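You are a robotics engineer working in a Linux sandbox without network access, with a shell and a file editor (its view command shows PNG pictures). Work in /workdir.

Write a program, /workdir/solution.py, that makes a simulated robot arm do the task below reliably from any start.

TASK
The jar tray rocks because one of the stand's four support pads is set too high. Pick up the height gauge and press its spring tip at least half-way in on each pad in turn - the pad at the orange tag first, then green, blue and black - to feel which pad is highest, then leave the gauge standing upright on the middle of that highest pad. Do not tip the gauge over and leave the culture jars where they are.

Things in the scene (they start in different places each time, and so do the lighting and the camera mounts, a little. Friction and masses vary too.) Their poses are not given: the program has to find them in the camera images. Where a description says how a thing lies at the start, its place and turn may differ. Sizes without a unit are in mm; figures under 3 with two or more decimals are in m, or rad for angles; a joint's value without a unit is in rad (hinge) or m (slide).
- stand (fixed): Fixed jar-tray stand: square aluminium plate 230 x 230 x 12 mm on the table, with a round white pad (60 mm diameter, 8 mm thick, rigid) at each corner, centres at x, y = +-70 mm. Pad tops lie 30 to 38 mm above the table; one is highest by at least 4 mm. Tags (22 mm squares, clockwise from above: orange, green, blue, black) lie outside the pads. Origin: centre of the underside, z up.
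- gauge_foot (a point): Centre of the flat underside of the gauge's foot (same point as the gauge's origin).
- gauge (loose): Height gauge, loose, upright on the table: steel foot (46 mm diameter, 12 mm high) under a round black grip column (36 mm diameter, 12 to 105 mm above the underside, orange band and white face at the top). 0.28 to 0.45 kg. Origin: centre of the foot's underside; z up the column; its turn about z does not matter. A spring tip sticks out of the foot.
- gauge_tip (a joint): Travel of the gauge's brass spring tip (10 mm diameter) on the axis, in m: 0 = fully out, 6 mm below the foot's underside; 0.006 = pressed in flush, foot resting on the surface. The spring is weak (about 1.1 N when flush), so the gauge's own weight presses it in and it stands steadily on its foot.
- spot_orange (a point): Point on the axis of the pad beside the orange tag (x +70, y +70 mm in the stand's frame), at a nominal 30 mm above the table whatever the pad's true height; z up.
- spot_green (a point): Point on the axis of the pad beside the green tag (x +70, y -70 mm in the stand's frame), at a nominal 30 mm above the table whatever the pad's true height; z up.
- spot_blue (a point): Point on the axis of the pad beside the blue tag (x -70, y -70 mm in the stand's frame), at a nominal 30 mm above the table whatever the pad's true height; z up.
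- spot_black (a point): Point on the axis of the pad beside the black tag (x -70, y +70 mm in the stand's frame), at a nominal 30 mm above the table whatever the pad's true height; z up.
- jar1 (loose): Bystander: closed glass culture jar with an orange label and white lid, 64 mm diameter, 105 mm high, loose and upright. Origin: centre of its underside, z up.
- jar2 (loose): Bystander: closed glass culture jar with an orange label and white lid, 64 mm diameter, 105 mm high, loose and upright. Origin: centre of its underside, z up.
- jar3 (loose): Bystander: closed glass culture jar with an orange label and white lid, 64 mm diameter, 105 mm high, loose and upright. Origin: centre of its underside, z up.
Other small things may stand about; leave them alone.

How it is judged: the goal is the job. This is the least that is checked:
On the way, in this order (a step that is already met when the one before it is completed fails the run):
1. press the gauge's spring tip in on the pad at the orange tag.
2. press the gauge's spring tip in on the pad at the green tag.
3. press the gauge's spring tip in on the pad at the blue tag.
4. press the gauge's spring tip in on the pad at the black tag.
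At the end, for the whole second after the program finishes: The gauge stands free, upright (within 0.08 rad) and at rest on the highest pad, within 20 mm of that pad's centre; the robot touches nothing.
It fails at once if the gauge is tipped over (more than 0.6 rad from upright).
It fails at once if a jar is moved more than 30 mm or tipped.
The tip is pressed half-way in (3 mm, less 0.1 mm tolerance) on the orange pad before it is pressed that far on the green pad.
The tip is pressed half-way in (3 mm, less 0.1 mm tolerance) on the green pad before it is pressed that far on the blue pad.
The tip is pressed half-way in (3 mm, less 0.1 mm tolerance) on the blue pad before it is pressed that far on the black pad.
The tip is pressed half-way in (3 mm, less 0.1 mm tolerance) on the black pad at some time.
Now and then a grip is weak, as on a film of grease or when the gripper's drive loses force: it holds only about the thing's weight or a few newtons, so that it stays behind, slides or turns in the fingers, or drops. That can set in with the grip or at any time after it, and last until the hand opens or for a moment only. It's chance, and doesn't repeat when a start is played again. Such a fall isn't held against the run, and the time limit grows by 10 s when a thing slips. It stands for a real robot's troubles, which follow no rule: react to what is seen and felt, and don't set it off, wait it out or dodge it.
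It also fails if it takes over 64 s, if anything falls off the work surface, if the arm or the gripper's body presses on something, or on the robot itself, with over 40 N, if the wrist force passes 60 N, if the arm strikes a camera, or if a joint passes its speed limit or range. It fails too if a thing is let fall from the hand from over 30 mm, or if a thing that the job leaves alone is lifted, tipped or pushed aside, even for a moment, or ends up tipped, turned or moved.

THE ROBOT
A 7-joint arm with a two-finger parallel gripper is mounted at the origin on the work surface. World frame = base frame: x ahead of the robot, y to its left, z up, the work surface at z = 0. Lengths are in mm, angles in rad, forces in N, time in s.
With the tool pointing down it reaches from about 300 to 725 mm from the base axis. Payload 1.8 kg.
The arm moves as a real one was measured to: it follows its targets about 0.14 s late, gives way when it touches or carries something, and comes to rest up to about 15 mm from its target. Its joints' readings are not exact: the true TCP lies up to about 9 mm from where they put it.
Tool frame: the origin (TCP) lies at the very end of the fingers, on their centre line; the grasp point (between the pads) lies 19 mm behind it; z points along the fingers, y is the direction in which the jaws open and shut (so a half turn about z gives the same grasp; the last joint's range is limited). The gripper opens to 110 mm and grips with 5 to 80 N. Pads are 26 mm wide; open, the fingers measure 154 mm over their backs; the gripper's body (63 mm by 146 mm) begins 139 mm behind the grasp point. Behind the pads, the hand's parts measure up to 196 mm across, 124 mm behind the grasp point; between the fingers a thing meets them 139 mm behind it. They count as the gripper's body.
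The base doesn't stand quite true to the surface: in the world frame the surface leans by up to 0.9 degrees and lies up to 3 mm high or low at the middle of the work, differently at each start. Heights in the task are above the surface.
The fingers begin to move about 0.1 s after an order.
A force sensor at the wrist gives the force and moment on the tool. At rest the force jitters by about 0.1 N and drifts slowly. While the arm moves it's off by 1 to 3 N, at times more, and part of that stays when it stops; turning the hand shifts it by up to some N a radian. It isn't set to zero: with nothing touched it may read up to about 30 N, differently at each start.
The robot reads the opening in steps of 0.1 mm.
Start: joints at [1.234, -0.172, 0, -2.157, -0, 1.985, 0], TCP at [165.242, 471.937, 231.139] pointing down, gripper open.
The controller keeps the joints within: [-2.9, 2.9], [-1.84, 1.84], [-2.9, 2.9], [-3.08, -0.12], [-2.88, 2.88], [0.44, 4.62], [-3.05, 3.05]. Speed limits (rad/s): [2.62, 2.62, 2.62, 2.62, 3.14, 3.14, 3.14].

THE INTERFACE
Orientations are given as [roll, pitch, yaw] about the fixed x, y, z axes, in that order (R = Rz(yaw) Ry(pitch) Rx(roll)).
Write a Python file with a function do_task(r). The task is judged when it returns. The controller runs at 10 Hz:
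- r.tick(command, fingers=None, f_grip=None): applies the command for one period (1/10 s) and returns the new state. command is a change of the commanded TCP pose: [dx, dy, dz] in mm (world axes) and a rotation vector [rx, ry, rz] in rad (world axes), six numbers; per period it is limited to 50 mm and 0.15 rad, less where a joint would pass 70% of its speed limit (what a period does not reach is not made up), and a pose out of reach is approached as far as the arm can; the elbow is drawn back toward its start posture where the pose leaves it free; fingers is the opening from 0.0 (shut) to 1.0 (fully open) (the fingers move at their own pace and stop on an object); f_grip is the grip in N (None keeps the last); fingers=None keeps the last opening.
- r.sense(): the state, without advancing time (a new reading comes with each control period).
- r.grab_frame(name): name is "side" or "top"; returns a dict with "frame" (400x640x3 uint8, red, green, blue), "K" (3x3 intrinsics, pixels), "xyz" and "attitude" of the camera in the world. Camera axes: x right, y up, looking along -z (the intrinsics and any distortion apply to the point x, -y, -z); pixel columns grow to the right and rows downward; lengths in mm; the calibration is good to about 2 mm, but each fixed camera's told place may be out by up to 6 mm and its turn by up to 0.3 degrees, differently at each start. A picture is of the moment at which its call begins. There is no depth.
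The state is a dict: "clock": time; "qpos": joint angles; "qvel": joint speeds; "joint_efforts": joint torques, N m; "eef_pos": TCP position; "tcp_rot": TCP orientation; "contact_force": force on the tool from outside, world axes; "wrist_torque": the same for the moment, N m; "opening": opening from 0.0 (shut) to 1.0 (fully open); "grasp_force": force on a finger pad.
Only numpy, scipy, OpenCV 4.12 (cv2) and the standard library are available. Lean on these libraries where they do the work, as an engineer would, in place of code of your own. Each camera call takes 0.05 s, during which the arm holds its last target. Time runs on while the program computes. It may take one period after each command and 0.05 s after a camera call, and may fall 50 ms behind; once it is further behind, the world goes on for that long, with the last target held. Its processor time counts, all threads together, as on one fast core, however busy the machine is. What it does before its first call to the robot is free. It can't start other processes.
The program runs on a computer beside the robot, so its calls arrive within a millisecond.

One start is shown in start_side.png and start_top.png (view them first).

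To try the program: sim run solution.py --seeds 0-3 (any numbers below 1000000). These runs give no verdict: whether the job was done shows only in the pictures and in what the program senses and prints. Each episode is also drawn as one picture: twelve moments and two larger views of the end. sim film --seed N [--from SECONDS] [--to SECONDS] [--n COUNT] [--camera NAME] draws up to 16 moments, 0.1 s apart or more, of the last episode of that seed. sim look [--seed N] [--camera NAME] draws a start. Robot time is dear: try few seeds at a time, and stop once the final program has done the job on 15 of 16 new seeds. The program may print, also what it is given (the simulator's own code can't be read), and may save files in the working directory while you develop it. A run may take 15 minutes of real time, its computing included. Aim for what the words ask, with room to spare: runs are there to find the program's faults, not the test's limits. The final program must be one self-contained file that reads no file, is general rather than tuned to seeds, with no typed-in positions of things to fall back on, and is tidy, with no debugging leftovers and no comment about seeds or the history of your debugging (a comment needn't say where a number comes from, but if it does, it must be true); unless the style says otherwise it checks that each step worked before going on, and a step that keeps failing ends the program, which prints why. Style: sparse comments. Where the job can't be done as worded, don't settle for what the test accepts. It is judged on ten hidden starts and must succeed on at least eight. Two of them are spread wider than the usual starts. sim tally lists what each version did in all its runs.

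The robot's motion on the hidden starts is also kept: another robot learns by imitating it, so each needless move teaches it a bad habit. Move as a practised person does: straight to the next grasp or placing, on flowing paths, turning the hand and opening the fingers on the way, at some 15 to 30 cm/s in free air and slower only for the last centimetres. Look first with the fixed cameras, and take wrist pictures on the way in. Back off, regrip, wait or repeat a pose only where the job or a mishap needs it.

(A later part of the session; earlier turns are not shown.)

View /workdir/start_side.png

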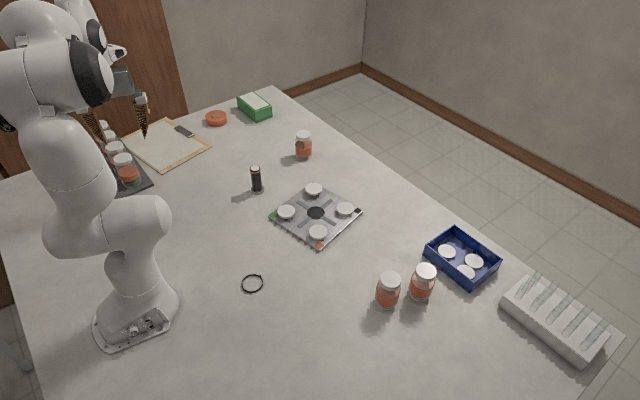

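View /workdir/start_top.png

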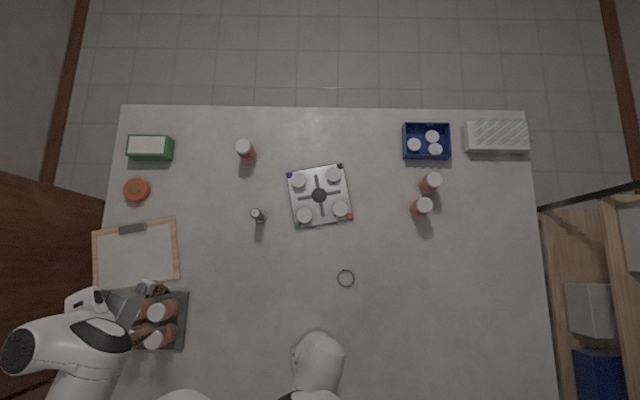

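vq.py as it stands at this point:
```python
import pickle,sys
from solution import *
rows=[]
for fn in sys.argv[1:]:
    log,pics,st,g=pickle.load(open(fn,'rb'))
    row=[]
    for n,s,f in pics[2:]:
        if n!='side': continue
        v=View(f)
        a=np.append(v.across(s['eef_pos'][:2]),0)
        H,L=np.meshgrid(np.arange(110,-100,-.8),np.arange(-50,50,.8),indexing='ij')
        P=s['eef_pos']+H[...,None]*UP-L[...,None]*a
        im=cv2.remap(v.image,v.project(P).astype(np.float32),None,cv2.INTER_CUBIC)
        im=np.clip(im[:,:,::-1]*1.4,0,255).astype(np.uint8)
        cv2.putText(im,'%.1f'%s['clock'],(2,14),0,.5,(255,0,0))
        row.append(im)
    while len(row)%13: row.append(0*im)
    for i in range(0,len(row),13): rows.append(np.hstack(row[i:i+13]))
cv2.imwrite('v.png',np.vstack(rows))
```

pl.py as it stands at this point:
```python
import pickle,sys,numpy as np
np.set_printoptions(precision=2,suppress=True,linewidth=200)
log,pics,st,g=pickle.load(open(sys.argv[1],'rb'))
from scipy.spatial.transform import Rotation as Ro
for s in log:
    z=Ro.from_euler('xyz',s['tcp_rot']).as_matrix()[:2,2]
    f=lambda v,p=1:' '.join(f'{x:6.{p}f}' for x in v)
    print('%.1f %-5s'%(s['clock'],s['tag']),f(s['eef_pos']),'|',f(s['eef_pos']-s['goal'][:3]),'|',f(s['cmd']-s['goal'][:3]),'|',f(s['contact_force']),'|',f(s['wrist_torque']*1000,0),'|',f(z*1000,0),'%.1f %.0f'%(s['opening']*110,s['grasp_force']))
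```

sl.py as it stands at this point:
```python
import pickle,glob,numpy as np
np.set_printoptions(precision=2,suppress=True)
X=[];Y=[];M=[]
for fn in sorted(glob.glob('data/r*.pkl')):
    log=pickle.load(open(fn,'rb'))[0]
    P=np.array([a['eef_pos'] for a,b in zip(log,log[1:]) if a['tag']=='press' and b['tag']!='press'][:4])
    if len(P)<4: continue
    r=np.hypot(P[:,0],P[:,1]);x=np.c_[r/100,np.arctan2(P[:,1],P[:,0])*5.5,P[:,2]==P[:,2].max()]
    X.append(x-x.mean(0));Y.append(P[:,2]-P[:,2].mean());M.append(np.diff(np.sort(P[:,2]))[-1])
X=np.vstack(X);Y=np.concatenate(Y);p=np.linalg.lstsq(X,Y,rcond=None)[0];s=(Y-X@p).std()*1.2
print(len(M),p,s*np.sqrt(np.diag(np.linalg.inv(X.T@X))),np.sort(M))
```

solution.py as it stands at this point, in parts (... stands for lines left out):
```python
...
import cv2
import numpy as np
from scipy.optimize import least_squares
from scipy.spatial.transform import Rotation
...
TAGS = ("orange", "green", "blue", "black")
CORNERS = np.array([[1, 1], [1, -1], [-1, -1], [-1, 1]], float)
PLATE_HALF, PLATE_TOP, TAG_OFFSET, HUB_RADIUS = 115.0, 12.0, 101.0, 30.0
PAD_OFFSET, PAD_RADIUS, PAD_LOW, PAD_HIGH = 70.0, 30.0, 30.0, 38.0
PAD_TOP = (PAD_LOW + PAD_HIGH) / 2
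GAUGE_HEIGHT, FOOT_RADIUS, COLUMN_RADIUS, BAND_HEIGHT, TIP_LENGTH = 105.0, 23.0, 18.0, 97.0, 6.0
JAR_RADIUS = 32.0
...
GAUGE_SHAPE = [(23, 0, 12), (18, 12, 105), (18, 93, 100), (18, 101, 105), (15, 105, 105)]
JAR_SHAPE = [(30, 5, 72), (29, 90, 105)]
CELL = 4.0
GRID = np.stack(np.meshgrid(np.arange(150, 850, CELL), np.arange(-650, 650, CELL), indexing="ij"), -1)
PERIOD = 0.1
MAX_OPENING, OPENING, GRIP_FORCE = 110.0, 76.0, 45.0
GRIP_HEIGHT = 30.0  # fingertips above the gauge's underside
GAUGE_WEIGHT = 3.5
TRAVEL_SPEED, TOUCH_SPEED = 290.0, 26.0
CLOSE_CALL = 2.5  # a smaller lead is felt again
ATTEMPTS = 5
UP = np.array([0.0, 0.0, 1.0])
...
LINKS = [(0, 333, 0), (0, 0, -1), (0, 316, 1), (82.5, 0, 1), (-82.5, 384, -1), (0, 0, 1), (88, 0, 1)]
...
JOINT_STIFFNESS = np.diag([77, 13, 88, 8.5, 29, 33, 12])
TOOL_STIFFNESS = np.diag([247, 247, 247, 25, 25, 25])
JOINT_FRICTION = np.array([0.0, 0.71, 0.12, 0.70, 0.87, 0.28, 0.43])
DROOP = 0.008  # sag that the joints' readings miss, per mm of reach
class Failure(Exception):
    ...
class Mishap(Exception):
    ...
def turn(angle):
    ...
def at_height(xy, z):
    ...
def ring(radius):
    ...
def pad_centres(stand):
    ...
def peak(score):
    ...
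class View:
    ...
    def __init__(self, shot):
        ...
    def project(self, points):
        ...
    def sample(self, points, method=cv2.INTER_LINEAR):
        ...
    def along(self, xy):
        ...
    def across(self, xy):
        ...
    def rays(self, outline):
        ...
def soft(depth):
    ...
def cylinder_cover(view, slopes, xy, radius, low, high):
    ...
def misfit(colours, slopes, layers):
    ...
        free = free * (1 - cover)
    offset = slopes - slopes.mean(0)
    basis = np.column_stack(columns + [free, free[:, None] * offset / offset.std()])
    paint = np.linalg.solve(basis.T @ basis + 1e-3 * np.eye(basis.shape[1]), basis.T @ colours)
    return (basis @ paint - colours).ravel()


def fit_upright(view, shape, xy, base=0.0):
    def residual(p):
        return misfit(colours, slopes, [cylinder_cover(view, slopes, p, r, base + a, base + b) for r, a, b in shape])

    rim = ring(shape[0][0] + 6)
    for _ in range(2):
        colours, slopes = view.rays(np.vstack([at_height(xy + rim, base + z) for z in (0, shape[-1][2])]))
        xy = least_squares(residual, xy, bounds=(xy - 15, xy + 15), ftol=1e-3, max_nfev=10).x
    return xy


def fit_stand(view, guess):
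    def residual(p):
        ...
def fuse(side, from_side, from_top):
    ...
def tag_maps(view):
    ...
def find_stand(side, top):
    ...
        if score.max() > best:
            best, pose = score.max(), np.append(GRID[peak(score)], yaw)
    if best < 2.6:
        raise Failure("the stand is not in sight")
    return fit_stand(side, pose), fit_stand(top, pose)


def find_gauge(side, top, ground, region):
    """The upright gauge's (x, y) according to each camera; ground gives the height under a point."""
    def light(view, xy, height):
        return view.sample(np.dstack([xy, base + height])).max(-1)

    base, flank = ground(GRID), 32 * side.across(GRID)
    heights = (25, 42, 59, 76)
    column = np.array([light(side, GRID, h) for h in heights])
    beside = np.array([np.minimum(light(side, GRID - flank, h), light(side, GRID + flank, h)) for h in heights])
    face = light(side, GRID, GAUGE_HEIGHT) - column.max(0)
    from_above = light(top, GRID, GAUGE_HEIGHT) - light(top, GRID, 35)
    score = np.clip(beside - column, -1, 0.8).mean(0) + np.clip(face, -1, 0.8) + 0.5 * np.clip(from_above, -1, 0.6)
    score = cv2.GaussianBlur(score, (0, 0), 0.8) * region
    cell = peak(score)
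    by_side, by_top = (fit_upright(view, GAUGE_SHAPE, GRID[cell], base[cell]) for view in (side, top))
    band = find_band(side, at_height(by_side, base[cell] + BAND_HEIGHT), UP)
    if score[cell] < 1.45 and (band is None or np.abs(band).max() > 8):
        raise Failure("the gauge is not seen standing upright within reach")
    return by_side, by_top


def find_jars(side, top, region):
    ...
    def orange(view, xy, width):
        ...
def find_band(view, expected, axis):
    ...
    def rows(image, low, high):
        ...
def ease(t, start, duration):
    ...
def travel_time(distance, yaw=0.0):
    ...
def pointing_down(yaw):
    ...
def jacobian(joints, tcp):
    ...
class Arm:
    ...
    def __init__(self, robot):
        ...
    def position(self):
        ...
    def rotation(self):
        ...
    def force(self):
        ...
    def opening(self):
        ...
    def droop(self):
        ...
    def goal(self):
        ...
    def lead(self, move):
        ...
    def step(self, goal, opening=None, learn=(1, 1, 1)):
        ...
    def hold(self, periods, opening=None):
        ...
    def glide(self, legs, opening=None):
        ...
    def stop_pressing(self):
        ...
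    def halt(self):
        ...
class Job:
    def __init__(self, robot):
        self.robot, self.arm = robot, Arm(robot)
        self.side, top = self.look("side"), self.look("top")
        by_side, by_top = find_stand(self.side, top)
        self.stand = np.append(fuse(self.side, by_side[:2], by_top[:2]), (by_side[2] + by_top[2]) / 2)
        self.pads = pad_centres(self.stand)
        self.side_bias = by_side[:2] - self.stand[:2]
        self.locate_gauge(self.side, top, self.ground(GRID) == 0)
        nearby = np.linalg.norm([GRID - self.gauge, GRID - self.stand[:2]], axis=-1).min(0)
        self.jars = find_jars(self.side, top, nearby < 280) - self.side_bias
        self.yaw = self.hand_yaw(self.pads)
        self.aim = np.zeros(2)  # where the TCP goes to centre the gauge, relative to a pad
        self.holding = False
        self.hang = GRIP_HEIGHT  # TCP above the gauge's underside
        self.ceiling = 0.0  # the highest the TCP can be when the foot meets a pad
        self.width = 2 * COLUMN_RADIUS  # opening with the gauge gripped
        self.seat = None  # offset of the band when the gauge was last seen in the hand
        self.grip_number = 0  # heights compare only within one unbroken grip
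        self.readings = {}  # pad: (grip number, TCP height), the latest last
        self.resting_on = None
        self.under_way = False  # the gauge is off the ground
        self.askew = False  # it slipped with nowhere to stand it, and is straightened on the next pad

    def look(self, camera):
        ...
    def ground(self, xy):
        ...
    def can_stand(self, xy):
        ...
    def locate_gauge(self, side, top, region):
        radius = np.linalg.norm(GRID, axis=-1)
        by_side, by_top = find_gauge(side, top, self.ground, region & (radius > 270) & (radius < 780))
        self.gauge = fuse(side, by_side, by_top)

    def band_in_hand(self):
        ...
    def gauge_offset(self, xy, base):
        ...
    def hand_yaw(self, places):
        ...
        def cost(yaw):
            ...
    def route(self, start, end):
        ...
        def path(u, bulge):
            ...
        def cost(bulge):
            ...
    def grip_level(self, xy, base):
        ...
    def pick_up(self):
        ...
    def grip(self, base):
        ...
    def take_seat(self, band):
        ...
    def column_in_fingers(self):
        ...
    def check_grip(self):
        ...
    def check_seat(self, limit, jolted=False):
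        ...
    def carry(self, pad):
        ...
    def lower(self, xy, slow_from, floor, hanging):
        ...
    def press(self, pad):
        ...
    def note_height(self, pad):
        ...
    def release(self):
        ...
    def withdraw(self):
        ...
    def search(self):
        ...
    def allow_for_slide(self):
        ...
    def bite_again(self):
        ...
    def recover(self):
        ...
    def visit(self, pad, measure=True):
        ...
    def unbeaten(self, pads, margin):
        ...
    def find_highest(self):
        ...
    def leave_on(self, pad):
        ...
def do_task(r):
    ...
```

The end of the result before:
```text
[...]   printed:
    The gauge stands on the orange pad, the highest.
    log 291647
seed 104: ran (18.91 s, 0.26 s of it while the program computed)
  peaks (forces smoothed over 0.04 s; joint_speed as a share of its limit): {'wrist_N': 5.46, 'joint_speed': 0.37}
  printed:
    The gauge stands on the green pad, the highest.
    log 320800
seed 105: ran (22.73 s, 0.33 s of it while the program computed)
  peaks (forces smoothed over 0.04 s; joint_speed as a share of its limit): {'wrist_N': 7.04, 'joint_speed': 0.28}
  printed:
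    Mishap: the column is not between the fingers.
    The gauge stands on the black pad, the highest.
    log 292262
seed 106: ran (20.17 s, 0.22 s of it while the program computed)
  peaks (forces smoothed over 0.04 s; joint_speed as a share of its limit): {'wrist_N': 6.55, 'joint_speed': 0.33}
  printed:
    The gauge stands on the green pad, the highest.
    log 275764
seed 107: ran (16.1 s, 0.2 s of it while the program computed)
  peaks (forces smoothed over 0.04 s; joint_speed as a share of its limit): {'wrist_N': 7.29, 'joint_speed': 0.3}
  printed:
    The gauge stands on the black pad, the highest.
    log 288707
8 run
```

```bash
cd /workdir; python3 vq.py data/r292262.pkl;  python3 pl.py data/r292262.pkl | awk '$2!="pick_" || NR>28' | head -110| cut -c1-160
```

View /workdir/v.png

```text
3.2 pick_  533.4  228.2   57.6 |   -1.9    0.2   14.3 |   -1.6    2.3   -1.5 |    2.6    0.8    2.2 |     80    -75    -16 |     -2     -6 76.0 0
3.3 pick_  533.1  227.7   44.8 |   -2.1   -0.2    9.8 |   -1.6    2.1   -1.1 |    2.6    0.8    3.7 |     63    -75     -4 |     -3     -6 76.0 0
3.4 pick_  533.2  227.1   35.4 |   -2.0   -0.9    4.8 |   -1.4    2.1   -0.7 |    1.9    1.7    2.8 |     52    -79     -1 |     -3     -6 76.0 0
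3.5 pick_  533.5  226.7   29.8 |   -1.8   -1.3   -0.2 |   -1.3    2.1   -0.4 |    1.7    1.7    2.9 |     47   -101     -0 |     -3     -6 76.0 0
3.6 grip   533.7  226.9   27.8 |   -1.5   -1.1   -2.2 |   -1.2    2.2   -0.1 |    2.4    1.3    2.5 |     54    -96     -7 |     -4     -5 76.0 0
3.7 grip   534.0  227.4   27.6 |   -1.2   -0.5   -2.4 |   -1.2    2.2   -0.1 |    2.2    1.2    3.4 |     50    -96     -2 |     -3     -2 50.1 0
3.8 grip   534.4  227.1   27.5 |   -0.8   -0.9   -2.5 |   -1.2    2.2   -0.0 |    2.8    0.7    2.0 |    -70   -248      9 |     -3      0 12.2 0
4.0 recov  534.4  227.9   27.2 |   -0.8   -0.1   -0.3 |   -1.3    2.2   -0.0 |    2.0    1.0    2.9 |     27    -75     -9 |     -4      3 0.5 0
4.1 relea  534.3  229.1   27.1 |   -0.9    1.1   -0.1 |   -1.3    2.2    0.0 |    1.9    1.3    3.0 |     32    -91    -16 |     -4      6 0.5 0
4.2 relea  534.1  230.2   27.0 |   -1.1    2.2   -0.3 |   -1.3    2.2    0.0 |    2.2    0.7    3.1 |     29    -92    -13 |     -4      8 26.3 0
4.3 recov  534.0  230.9   26.8 |   -1.3    2.9   -0.4 |   -1.3    2.2    0.0 |    2.1    1.0    3.1 |     33    -84    -13 |     -4     10 64.1 0
4.4 recov  533.8  231.4   26.7 |   -1.4    3.4   -0.5 |   -1.3    2.2    0.1 |    2.5    0.8    3.0 |     16    -98    -11 |     -5     11 74.6 0
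4.5 withd  533.7  231.9   26.6 |   -1.5    3.9   -3.8 |   -4.5    0.4    9.8 |    2.4    1.0    2.6 |     32    -82    -26 |     -5     13 76.0 0
4.6 withd  534.7  231.2   28.3 |   -0.5    3.2  -11.4 |    1.8    2.1    9.6 |    2.4    1.6    2.0 |     20    -76     -6 |     -1      8 76.0 0
4.7 withd  536.3  230.7   34.2 |    1.0    2.7  -20.0 |    2.0    1.8    9.7 |    3.0    0.5    1.8 |      7    -62     -1 |      3     -2 76.0 0
4.8 withd  537.5  231.9   45.5 |    2.3    3.9  -27.1 |    1.8    1.4    9.9 |    1.6    2.1    1.2 |     72    -66    -19 |      3     -7 76.0 0
4.9 withd  538.4  233.2   62.2 |    3.2    5.2  -31.1 |    1.5    1.0   10.3 |    1.5    0.7    2.8 |     75    -83     -3 |      3     -8 76.0 0
5.0 withd  538.9  233.9   83.3 |    3.7    5.9  -31.0 |    1.1    0.4   10.8 |    1.3    2.5    2.2 |     72    -83     -8 |      3     -7 76.0 0
5.1 withd  538.7  233.9  106.7 |    3.5    5.9  -27.3 |    0.6   -0.4   11.1 |    2.2    3.8    2.5 |     67    -89     -5 |      3     -5 76.0 0
5.2 withd  538.2  233.3  129.5 |    3.0    5.3  -20.7 |    0.2   -1.1   11.2 |    2.4    1.4    2.1 |     52    -77     -8 |      4     -2 76.0 0
5.3 withd  537.4  232.4  149.4 |    2.1    4.4  -12.4 |   -0.3   -1.7   11.0 |    1.2    1.5    2.7 |     42    -74    -12 |      6      1 76.0 0
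5.4 withd  536.6  231.5  164.1 |    1.4    3.5   -3.4 |   -0.6   -2.3   10.6 |    1.0    0.8    3.7 |     22    -54     -3 |      8      3 76.0 0
5.5 withd  536.0  230.9  172.3 |    0.8    2.9    4.3 |   -0.8   -2.7   10.0 |    1.9    0.1    3.9 |     17    -46     -3 |      9      5 76.0 0
5.6 searc  535.5  230.5  174.5 |    2.8    0.9    4.5 |   -8.4   -6.1    8.1 |    2.5    1.0    2.9 |     -4    -62     -9 |      9      5 76.0 0
5.7 searc  533.6  230.8  173.9 |    8.4   -3.4   -1.7 |   -9.2   -6.4    7.3 |    2.8    0.7    3.0 |    -29   -139     -2 |      7      4 76.0 0
5.8 searc  527.9  233.5  174.3 |   14.9   -8.4   -9.8 |   -9.2   -6.6    6.8 |    3.2    0.4    1.2 |    -41   -159    -23 |      3      2 76.0 0
5.9 searc  518.2  239.6  178.5 |   21.4  -12.5  -15.5 |   -9.1   -6.7    6.7 |    2.6    0.7    1.8 |    -29   -167     -9 |     -2      1 76.0 0
6.0 searc  504.6  249.0  187.3 |   27.4  -15.4  -16.7 |   -9.1   -6.9    6.9 |    1.8    0.8    2.9 |    -32   -199    -11 |     -5      1 76.0 0
6.1 searc  486.9  261.3  198.8 |   32.0  -17.0  -13.6 |   -9.2   -7.2    7.0 |    2.9   -0.2    3.8 |    -25   -201     -8 |     -6      3 76.0 0
6.2 searc  465.2  276.2  210.5 |   34.2  -17.0   -7.5 |   -9.3   -7.6    6.9 |    2.5    0.4    5.1 |      0   -169    -11 |     -6      4 76.0 0
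6.3 searc  440.8  292.3  219.7 |   34.4  -16.3   -0.3 |   -8.8   -7.9    5.5 |    2.6    1.2    3.3 |     37   -111    -15 |     -3      5 76.0 0
6.4 searc  415.4  308.1  224.2 |   33.1  -15.6    4.2 |   -9.6   -6.8    4.5 |    0.8    4.2    5.8 |    113   -102    -16 |      2      4 76.0 0
6.5 searc  389.2  321.0  224.5 |   29.6  -16.9    4.5 |  -10.6   -6.2    3.8 |    1.6    0.7    3.5 |     74    -53    -12 |      3     -1 76.0 0
6.6 searc  363.9  332.7  222.8 |   24.5  -17.9    2.8 |  -10.3   -6.9    3.3 |    0.3    0.7    4.5 |     77      6     -6 |     -0     -4 76.0 0
6.7 searc  341.9  343.5  221.0 |   19.5  -17.7    1.0 |   -9.8   -7.2    2.9 |    2.2    1.6    4.0 |     85      1     -4 |     -2     -5 76.0 0
6.8 searc  323.8  353.2  219.9 |   14.3  -16.1   -0.1 |   -9.2   -7.3    2.8 |    1.2    0.9    3.3 |    102     19    -11 |     -2     -5 76.0 0
6.9 searc  309.7  361.1  219.3 |    8.7  -13.4   -0.7 |   -8.6   -7.2    2.8 |    1.2    0.8    3.0 |    117     44    -15 |     -0     -5 76.0 0
7.0 searc  300.3  366.6  219.2 |    2.8  -10.1   -0.8 |   -8.1   -6.9    2.8 |    1.0    2.8    3.6 |    128     51    -24 |      1     -5 76.0 0
7.1 searc  295.7  369.5  219.2 |   -1.6   -7.3   -0.8 |   -7.6   -6.5    2.9 |    1.9    1.0    3.2 |    110     30    -13 |      2     -4 76.0 0
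7.4 pick_  295.8  369.9  219.3 |   -4.2   -5.8   -0.7 |    1.2   -0.5    1.0 |    2.1    1.2    3.2 |     88    -27    -18 |      3     -3 76.0 0
7.5 pick_  298.1  368.9  219.4 |  -10.0   -3.3   -0.6 |    7.6    3.3   -0.0 |    1.2    1.1    3.2 |      7     31    -12 |      2     -2 76.0 0
7.6 pick_  304.3  369.1  219.7 |  -16.8    2.5   -0.3 |    7.8    4.0    0.0 |    1.2    1.8    2.9 |     77     39     -7 |      0      1 76.0 0
7.7 pick_  315.2  367.9  219.5 |  -23.3    8.7   -0.5 |    7.9    4.3    0.1 |    1.5    2.0    2.3 |    113     19      1 |     -1      2 76.0 0
7.8 pick_  330.5  363.8  219.0 |  -29.1   13.7   -1.0 |    8.0    4.1    0.4 |    0.6    2.8    2.2 |    129     14     -1 |     -2      2 76.0 0
7.9 pick_  350.2  356.8  218.7 |  -33.4   16.9   -1.3 |    8.0    3.4    1.0 |    1.9    2.3    3.7 |    115      6      3 |     -2      3 76.0 0
8.0 pick_  374.0  347.2  218.8 |  -35.5   18.3   -1.2 |    8.1    2.5    1.7 |    3.9    1.6    4.1 |     78    -19      7 |     -0      5 76.0 0
8.1 pick_  400.2  335.8  219.4 |  -35.9   18.2   -0.6 |    8.3    1.8    1.8 |    2.2    0.7    1.9 |     50    -45     -4 |      2      6 76.0 0
8.2 pick_  427.1  323.3  219.8 |  -35.3   17.0    2.1 |    8.5    1.2    1.6 |    3.1    0.7    2.4 |     20    -72      3 |      3      7 76.0 0
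8.3 pick_  454.1  311.0  218.8 |  -33.1   15.3    7.4 |    9.1    1.2    0.2 |    1.2    1.2    2.6 |     38   -114      2 |      5      8 76.0 0
8.4 pick_  479.3  298.2  214.3 |  -30.3   12.1   12.9 |    7.9    2.7    0.1 |    1.8   -0.3    4.0 |     34   -121      4 |      6      4 76.0 0
8.5 pick_  501.8  285.4  205.9 |  -26.7    7.4   17.8 |    7.4    3.5   -0.2 |    2.7    0.9    2.7 |    -32   -126     -6 |      3     -3 76.0 0
8.6 pick_  522.0  275.7  193.6 |  -21.4    4.1   21.5 |    7.6    3.6   -0.5 |    2.6    1.6    4.5 |     -7   -154    -10 |     -0     -4 76.0 0
8.7 pick_  539.2  268.7  177.4 |  -14.3    1.4   23.3 |    2.8    1.2   -1.8 |    2.0   -0.5    3.6 |     11   -235     -4 |     -1     -4 76.0 0
8.8 pick_  550.8  263.7  157.7 |   -7.5   -1.6   22.9 |   -0.2    0.1   -2.3 |    4.3    1.0    3.6 |    -29   -168     -1 |     -1     -4 76.0 0
8.9 pick_  557.7  261.0  137.7 |   -1.0   -4.1   22.6 |   -0.4    0.5   -1.9 |    3.4    1.6    2.4 |     -1   -189     -9 |     -2     -4 76.0 0
9.0 pick_  560.9  260.7  118.1 |    2.2   -4.3   22.3 |   -0.7    1.0   -1.5 |    3.6    1.5    1.6 |     23   -156    -11 |     -1     -5 76.0 0
9.1 pick_  561.2  261.7   99.2 |    2.4   -3.4   21.4 |   -1.0    1.4   -1.0 |    1.7    0.9    2.1 |     41   -119     -4 |     -1     -6 76.0 0
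9.2 pick_  560.0  263.1   81.4 |    1.2   -2.0   19.6 |   -1.4    1.8   -0.6 |    1.1    0.7    1.9 |     69    -84    -15 |     -1     -6 76.0 0
9.3 pick_  558.6  264.0   65.2 |   -0.1   -1.1   16.7 |   -1.7    2.0   -0.3 |    2.5    0.9    2.1 |     71    -73     -0 |     -1     -6 76.0 0
9.4 pick_  557.7  264.3   51.3 |   -1.1   -0.8   12.7 |   -1.8    2.0    0.0 |    4.1    2.9    2.1 |     64    -82     -2 |     -2     -6 76.0 0
9.5 pick_  557.3  264.0   40.2 |   -1.5   -1.1    7.9 |   -1.7    2.0    0.3 |    3.3    0.8    2.6 |     57    -74    -13 |     -2     -6 76.0 0
9.6 pick_  557.3  263.6   32.6 |   -1.4   -1.5    2.6 |   -1.6    2.1    0.5 |    2.1    0.4    1.7 |     59    -74    -11 |     -3     -6 76.0 0
9.7 pick_  557.5  263.5   28.9 |   -1.2   -1.6   -1.1 |   -1.5    2.2    0.7 |    2.2    1.4    3.1 |     62    -97     -6 |     -3     -6 76.0 0
9.8 grip   557.8  263.7   28.2 |   -1.0   -1.4   -1.8 |   -1.4    2.3    0.9 |    2.4    1.2    3.7 |     55    -85    -16 |     -3     -5 76.0 0
9.9 grip   558.1  264.0   28.3 |   -0.6   -1.0   -1.7 |   -1.4    2.3    1.0 |    2.3    1.0    2.9 |     57   -105    -13 |     -2     -3 50.1 0
10.0 grip   558.2  264.3   28.3 |   -0.6   -0.8   -1.7 |   -1.4    2.3    1.0 |    1.8    0.9    4.5 |   -175     51     -3 |     -2     -2 33.4 45
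10.1 grip   558.2  264.3   28.3 |   -0.6   -0.8   -1.7 |   -1.5    2.3    1.0 |    1.2    0.9    6.0 |   -202    134     -8 |     -2     -1 33.4 45
10.3 carry  558.3  264.3   28.6 |   -0.4   -0.8   -2.2 |   -3.6    1.3   20.4 |    2.5    1.1   -0.2 |     -0   -124      0 |     -2     -0 33.4 45
10.4 carry  559.3  265.1   31.2 |    0.5   -0.0   -6.1 |    1.2    3.2   19.8 |    1.6    1.1   -1.2 |    -14    -83     -9 |      1      2 33.4 45
10.5 carry  559.9  266.5   36.7 |    1.1    1.4   -8.6 |    3.2    3.6   19.7 |    1.3    1.2   -0.5 |     15    -88    -12 |      3      4 33.4 45
10.6 carry  560.6  268.6   47.1 |    1.1   10.6   -4.7 |   -4.8   -1.3   20.8 |    1.5    0.6   -1.4 |     64    -26    -10 |      5      7 33.4 45
10.7 carry  561.0  266.0   53.7 |    0.3   20.3   -0.5 |   -5.5   -0.4   20.2 |    1.3    3.1   -1.0 |    263    -32     -4 |      6      9 33.4 45
10.8 carry  562.4  256.6   58.8 |   -0.0   28.6    4.6 |   -5.5   -0.7   19.2 |    2.3    2.1   -0.1 |    285    -85      4 |      8     11 33.4 45
10.9 carry  563.7  239.4   60.9 |   -0.9   33.4    4.6 |   -5.8   -1.2   18.5 |    1.0    2.8   -1.2 |    250    -60      2 |      7     10 33.4 45
11.0 carry  565.3  215.6   61.5 |   -1.8   35.0   -0.6 |   -6.2   -1.6   18.4 |    0.9    3.5   -1.8 |    147    -26      1 |      2      6 33.4 45
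11.1 carry  568.5  188.1   63.3 |   -1.3   34.8   -6.6 |   -6.6   -1.6   18.4 |    1.8    3.1   -2.2 |     94    -75      2 |      1      3 33.4 45
11.2 carry  572.1  159.0   68.3 |   -0.5   33.6   -9.5 |   -6.9   -1.2   18.0 |    2.1    2.5   -0.3 |     52   -107      2 |      0     -0 33.4 45
11.3 carry  575.2  129.7   75.9 |   -0.1   31.3   -7.6 |   -7.3   -0.5   17.7 |    2.6    1.3    0.2 |     15   -121      2 |      0     -2 33.4 45
11.4 carry  577.6  101.6   83.9 |   -0.1   27.8   -1.4 |   -7.7    0.4   17.5 |    1.8    2.4   -0.8 |    -34   -129      1 |      2     -2 33.4 45
11.5 carry  579.1   75.8   89.6 |   -0.6   23.2    4.3 |   -7.9    1.4   16.4 |    3.2    0.6   -0.0 |    -97    -92     -7 |      5     -2 33.4 45
11.6 carry  579.3   53.8   91.4 |   -2.0   17.5    6.1 |   -8.0    2.3   15.6 |    3.2    1.1    0.9 |   -132   -125     -2 |      6     -1 33.4 45
11.7 carry  578.3   36.4   90.4 |   -4.1   11.0    5.1 |   -6.9    3.3   14.1 |    2.1    0.9   -0.9 |   -194   -147      9 |      2     -1 33.4 45
11.8 press  577.0   24.8   88.8 |   -5.9    4.4    6.0 |   -1.5    4.2    6.1 |    1.9    0.2   -0.7 |   -191    -75      4 |     -1     -0 33.4 45
11.9 press  576.2   19.2   86.4 |   -6.7   -1.2    8.2 |   -0.5    5.1    6.1 |    2.3    0.1   -0.4 |   -163    -62      6 |     -5     -0 33.4 45
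12.0 press  576.8   18.6   82.4 |   -6.2   -1.8    7.3 |    0.8    5.7    6.1 |    2.8    0.9   -0.8 |    -96   -103      3 |     -5     -1 33.4 45
12.1 press  577.5   20.9   77.4 |   -5.4    0.5    5.0 |    2.0    6.1    6.1 |    2.2    1.7   -1.2 |     23   -132      2 |     -6     -1 33.4 45
12.2 press  578.1   23.5   72.9 |   -4.9    3.1    3.0 |    3.0    6.0    6.1 |    1.4    1.5   -0.7 |     92   -135     -6 |     -6     -1 33.4 45
12.3 press  578.6   24.8   69.2 |   -4.3    4.4    2.0 |    4.0    5.4    6.2 |    2.2    1.3   -0.5 |     82   -115     -5 |     -6     -0 33.4 45
12.4 press  579.3   24.6   66.5 |   -3.7    4.2    1.9 |    4.8    4.6    6.2 |    2.2    1.6   -1.3 |     66   -124     -6 |     -6     -0 33.4 45
12.5 press  580.0   23.5   64.3 |   -3.0    3.1    2.3 |    5.5    3.8    6.2 |    2.2    0.8   -0.6 |     48   -109      4 |     -5      0 33.4 45
12.6 press  580.8   22.3   62.4 |   -2.2    1.9    3.0 |    6.1    3.2    6.2 |    1.5    1.1   -0.5 |     36    -91      2 |     -4      1 33.4 45
12.7 press  581.5   21.5   60.7 |   -1.4    1.1    3.8 |    6.5    2.8    6.3 |    2.0    1.5    0.1 |     39    -52     -5 |     -3      1 33.4 45
12.8 press  582.1   21.3   58.9 |   -0.9    0.9    4.6 |    6.7    2.6    6.3 |    1.1    0.9    4.6 |    167    238    -12 |     -2      2 33.4 45
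12.9 press  582.8   21.5   58.9 |   -0.2    1.1    5.8 |    6.9    2.4    6.3 |    1.4    0.9    3.5 |    -46    222     -4 |     -0      3 33.4 45
13.1 carry  583.0   21.5   59.0 |    0.1    1.1   -2.1 |    4.1    2.2   14.8 |    1.9    1.0    0.8 |    -31     -2      3 |      0      4 33.4 45
13.2 carry  584.3   21.9   60.1 |    1.3    1.5   -6.7 |    9.6    1.5   15.5 |    1.1    0.7   -0.5 |    -74     12     14 |      2      5 33.4 45
13.3 carry  586.7   23.2   64.1 |    3.7    2.8   -9.9 |    9.3    0.9   15.7 |    2.3    1.0   -1.4 |     16    -59      3 |      2      5 33.4 45
13.4 carry  589.5   24.0   69.7 |    6.6    3.6  -10.0 |    8.9    0.8   15.8 |    1.9    0.6   -1.2 |     16   -141      4 |      2      1 33.4 45
13.5 carry  591.9   24.8   77.9 |    8.7   11.5   -3.9 |    8.3   -0.7   15.7 |    2.4    2.8   -0.2 |    186   -135     10 |      4     -1 33.4 45
13.6 carry  592.1   20.9   81.2 |    8.4   19.6   -0.7 |    7.6    0.6   15.1 |    2.5    2.6    0.8 |    285    -78      9 |      5     -0 33.4 45
13.7 carry  591.8   10.0   82.3 |    7.4   25.3    0.4 |    7.6    0.5   14.0 |    4.0    2.4   -1.0 |    249    -94     19 |      4     -0 33.4 45
13.8 carry  591.3   -6.9   82.1 |    6.1   28.2    0.3 |    9.2   -0.0   10.9 |    3.1    1.3   -0.8 |    176   -138     23 |      2     -0 33.4 45
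13.9 carry  590.2  -27.9   82.1 |    4.1   28.2    0.2 |   11.0   -0.5    7.5 |    2.0    2.5   -0.5 |     89    -92     13 |      0     -1 33.4 45
14.0 carry  589.3  -50.7   82.0 |    2.3   25.9    0.1 |   10.5   -0.8    7.5 |    2.0    0.2   -0.3 |     13    -88     11 |     -1     -3 33.4 45
14.1 carry  589.1  -72.9   81.7 |    1.4   21.8   -0.2 |   10.1   -1.0    7.5 |    2.1   -0.3   -2.3 |    -58   -104     12 |     -2     -3 33.4 45
14.2 carry  589.2  -92.7   81.3 |    0.9   15.9   -0.6 |    9.9   -1.0    7.5 |    1.8    0.8   -1.6 |   -117   -111      5 |     -2     -3 33.4 45
14.3 carry  589.5 -108.6   80.9 |    0.8    8.6   -0.9 |    9.7   -0.8    7.6 |    2.3   -0.3   -2.2 |   -179   -109     11 |     -2     -4 33.4 45
14.4 press  589.9 -119.3   80.5 |    1.1    0.4    1.1 |   10.0   -0.7    6.3 |    2.9    0.0   -0.6 |   -198   -126      6 |     -2     -4 33.4 45
14.5 press  588.9 -124.0   78.9 |    0.2   -4.3    4.0 |    2.1    1.6    6.6 |    2.2   -0.1   -1.4 |   -154   -122     14 |     -4     -3 33.4 45
14.6 press  587.8 -123.9   76.4 |   -0.9   -4.2    4.8 |    0.7    2.9    6.7 |    2.6    0.5   -0.4 |    -79   -139     11 |     -5     -3 33.4 45
```

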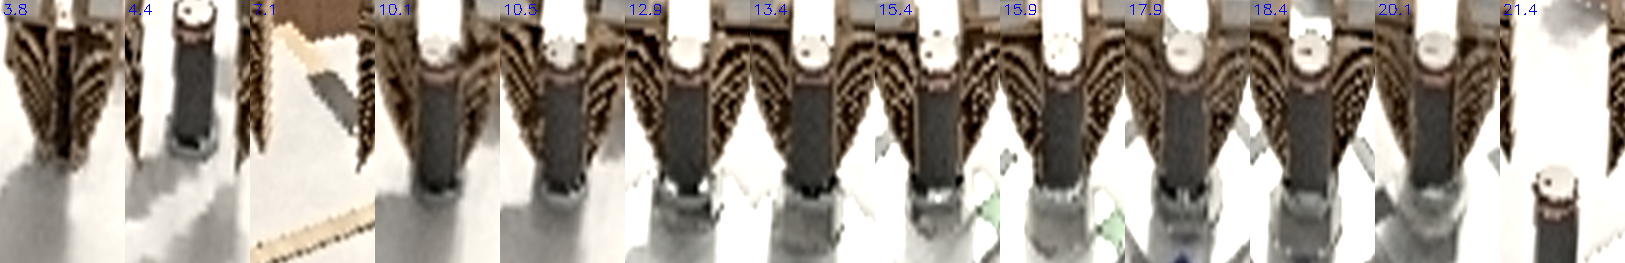

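```bash
cd /workdir; cat > g1.py <<'E'
import pickle,sys
from solution import *
import solution
np.set_printoptions(precision=1,suppress=True)
log,pics,_,_=pickle.load(open('data/r292262.pkl','rb'))
of=solution.fit_upright
def f(v,sh,xy,base=0.):
    o=of(v,sh,xy,base);print(xy,o);return o
solution.fit_upright=f
tops=[i for i,p in enumerate(pics) if p[0]=='top']
rows=[]
for i in tops:
    side,top=View(pics[i-1][2]),View(pics[i][2])
    a=find_gauge(side,top,lambda xy:0*xy[...,0],np.linalg.norm(GRID-[550,250],axis=-1)<200)
    row=[]
    for v,p in zip((side,top),a):
        u0,v0=(v.project(np.array([550,250,50.]))-30).astype(int)
        im=cv2.resize(v.image[v0:v0+60,u0:u0+60,::-1].astype(np.uint8),None,fx=8,fy=8,interpolation=cv2.INTER_NEAREST)
        for z,r in((0,23),(105,18)): cv2.polylines(im,[((v.project(at_height(p+ring(r),z))-[u0,v0]+.5)*8).astype(np.int32)],True,(0,255,0))
        row.append(im)
    rows.append(np.hstack(row))
cv2.imwrite('v.png',np.vstack(rows))
E
python3 g1.py
```

View /workdir/v.png

```text
[542. 238.] [545.9 234.4]
[542. 238.] [529.5 228.1]
[558. 254.] [552.5 254.3]
[558. 254.] [560.3 267.8]
```

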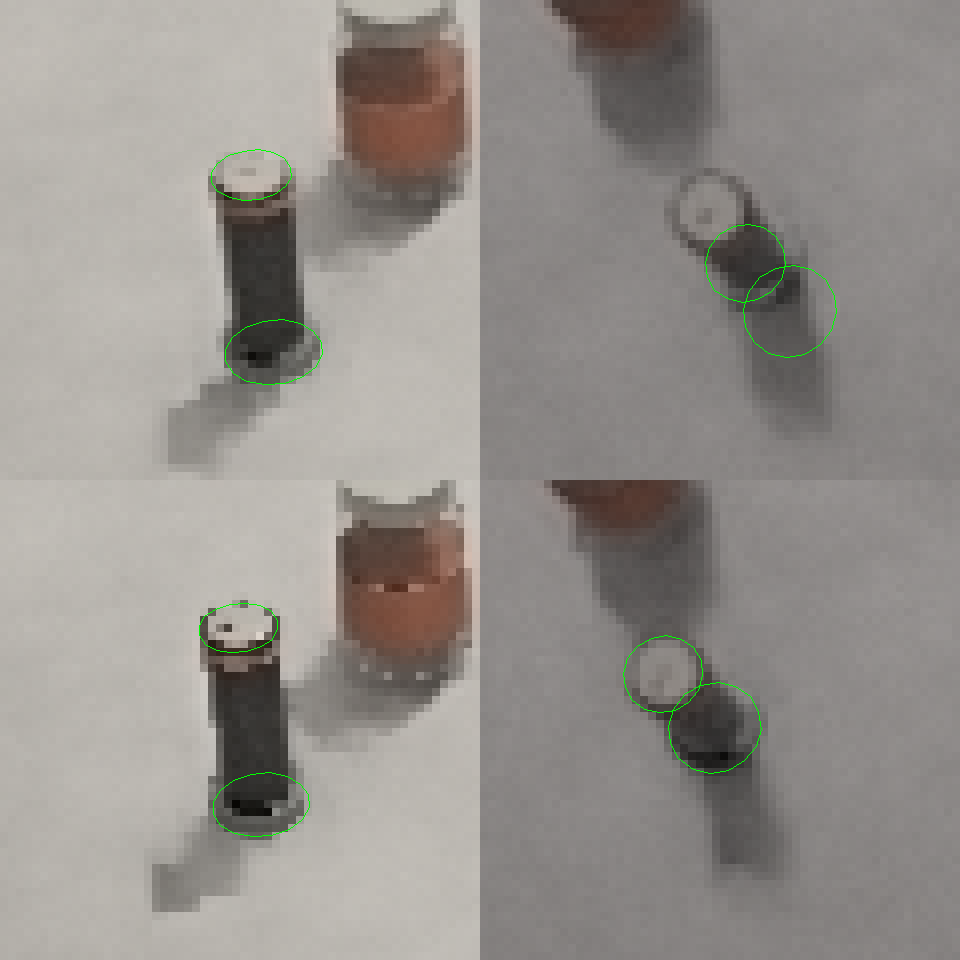

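```bash
cd /workdir; python3 - <<'E'
for fn in('solution.py','dbg.py'):
    s=open(fn).read()
    def rep(a,b):
        global s
        assert s.count(a)==1,(s.count(a),a)
        s=s.replace(a,b)
    rep("def fit_upright(view, shape, xy, base=0.0):","def fit_upright(view, shape, xy, base=0.0, leeway=15.0):")
    rep("bounds=(xy - 15, xy + 15)","bounds=(xy - leeway, xy + leeway)")
    rep("def find_gauge(side, top, ground, region):","def find_gauge(side, top, top_shift, ground, region):")
    rep('''according to each camera; ground gives the height under a point."""''','''according to each camera; top_shift is how the two disagree."""''')
    rep("light(top, GRID, GAUGE_HEIGHT) - light(top, GRID, 35)","light(top, GRID + top_shift, GAUGE_HEIGHT) - light(top, GRID + top_shift, 35)")
    rep('''    by_side, by_top = (fit_upright(view, GAUGE_SHAPE, GRID[cell], base[cell]) for view in (side, top))
''','''    by_side = fit_upright(side, GAUGE_SHAPE, GRID[cell], base[cell])
''')
    rep('''    return by_side, by_top
''','''    return by_side, fit_upright(top, GAUGE_SHAPE, by_side + top_shift, base[cell], leeway=4.0)
''')
    rep('''        self.side_bias = by_side[:2] - self.stand[:2]
''','''        self.side_bias, self.top_shift = by_side[:2] - self.stand[:2], by_top[:2] - by_side[:2]
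''')
    rep('''        by_side, by_top = find_gauge(side, top, self.ground, region & (radius > 270) & (radius < 780))
''','''        in_reach = (radius > 270) & (radius < 780)
        by_side, by_top = find_gauge(side, top, self.top_shift, self.ground, region & in_reach)
''')
    open(fn,'w').write(s)
E
cat > g2.py <<'E'
import pickle,glob
import solution
from solution import *
np.set_printoptions(precision=1,suppress=True)
og=solution.find_gauge;out=[]
def f(side,top,sh,g,r):
    a=og(side,top,sh,g,r);out[:]=[a,sh,side,top];return a
solution.find_gauge=f
class R:
    def __init__(s,fn): s.p=pickle.load(open(fn,'rb'))[1]
    def sense(s): return s.p[0][1]
    def grab_frame(s,n): return s.p[n=='top'][2]
ims=[]
for fn in sorted(glob.glob('data/r*.pkl')):
    j=Job(R(fn));(a,b),sh,side,top=out
    print(fn,sh,b-a-sh,find_band(side,at_height(a,97),UP),len(j.jars))
    for v,p in((side,a),(top,b)):
        u0,v0=(v.project(at_height(p,50.))-18).astype(int)
        im=cv2.resize(v.image[v0:v0+36,u0:u0+36,::-1].astype(np.uint8),None,fx=5,fy=5,interpolation=cv2.INTER_CUBIC)
        for z,r in((0,23),(105,18)): cv2.polylines(im,[((v.project(at_height(p+ring(r),z))-[u0,v0]+.5)*5).astype(np.int32)],True,(0,255,0))
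        ims.append(im)
while len(ims)%10: ims.append(0*im)
cv2.imwrite('v.png',np.vstack([np.hstack(ims[i:i+10]) for i in range(0,len(ims),10)]))
E
python3 g2.py
```

View /workdir/v.png

```text
data/r269073.pkl [ 2.  -8.1] [-0.6 -0.6] [0. 0.] 1
data/r275764.pkl [ 1.9 -1.1] [2.6 2.5] [1. 1.] 2
data/r277406.pkl [2.9 5. ] [-0.7  1.5] [1.  0.5] 3
data/r279084.pkl [-5.7 -0.1] [-1.8 -2.7] [0. 1.] 1
data/r283305.pkl [5.5 6.4] [-2.4 -2.5] [-1.  0.] 1
data/r284762.pkl [-0.8 -6.1] [ 0. -4.] [1. 1.] 3
data/r285848.pkl [2.9 2.1] [1.4 4.3] [1.  0.5] 2
data/r285957.pkl [ 2.3 -2.7] [2.2 0.9] [0. 1.] 1
data/r286309.pkl [-2.8 -5.2] [-1.9 -4.3] [ 0.  -0.5] 1
data/r288272.pkl [ 7.5 16.2] [-0.1  1.9] [0. 1.] 1
data/r288707.pkl [ 7.2 -3.8] [2.5 5. ] [1.  0.5] 1
data/r290282.pkl [ 0.2 -3.5] [ 0.6 -6. ] [0. 0.] 2
data/r291221.pkl [1.6 3.8] [ 2.5 -1.1] [0.  1.5] 0
data/r291299.pkl [-8.6 -3.4] [ 0.7 -0.5] [0. 1.] 1
data/r291647.pkl [6.  1.5] [ 1.1 -3.8] [1.  2.5] 3
data/r292262.pkl [ 5.2 10.3] [2.  1.7] [-1.  1.] 1
data/r292938.pkl [-4.3 12.8] [1.9 4.9] [0.  2.5] 1
data/r296883.pkl [9.4 1.1] [-0.5 -1.3] [0. 1.] 3
data/r301448.pkl [13.4 -2.2] [2.8 1.5] [0. 1.] 1
data/r302005.pkl [5.3 3.1] [-0.7 -1.2] [0.  0.5] 1
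data/r302051.pkl [0.6 6.2] [1.2 3. ] [1.  0.5] 1
data/r313184.pkl [-4.8  6.7] [ 0.5 -5.1] [0. 1.] 3
data/r315676.pkl [4.6 4.2] [-1.4  1.9] [1.  1.5] 1
data/r315828.pkl [ 6.5 -2.6] [-0.4  0.7] [0.  0.5] 1
data/r320800.pkl [3.9 3. ] [-1.8 -2.2] [-1.  1.] 1
data/r324528.pkl [12.4  5.9] [1.  2.1] [0. 1.] 2
data/r328153.pkl [ 5.4 -8.3] [ 0.6 -4. ] [-1.  1.] 1
data/r329448.pkl [-7.9 -8.3] [-2.2 -2.4] [0.  0.5] 2
```

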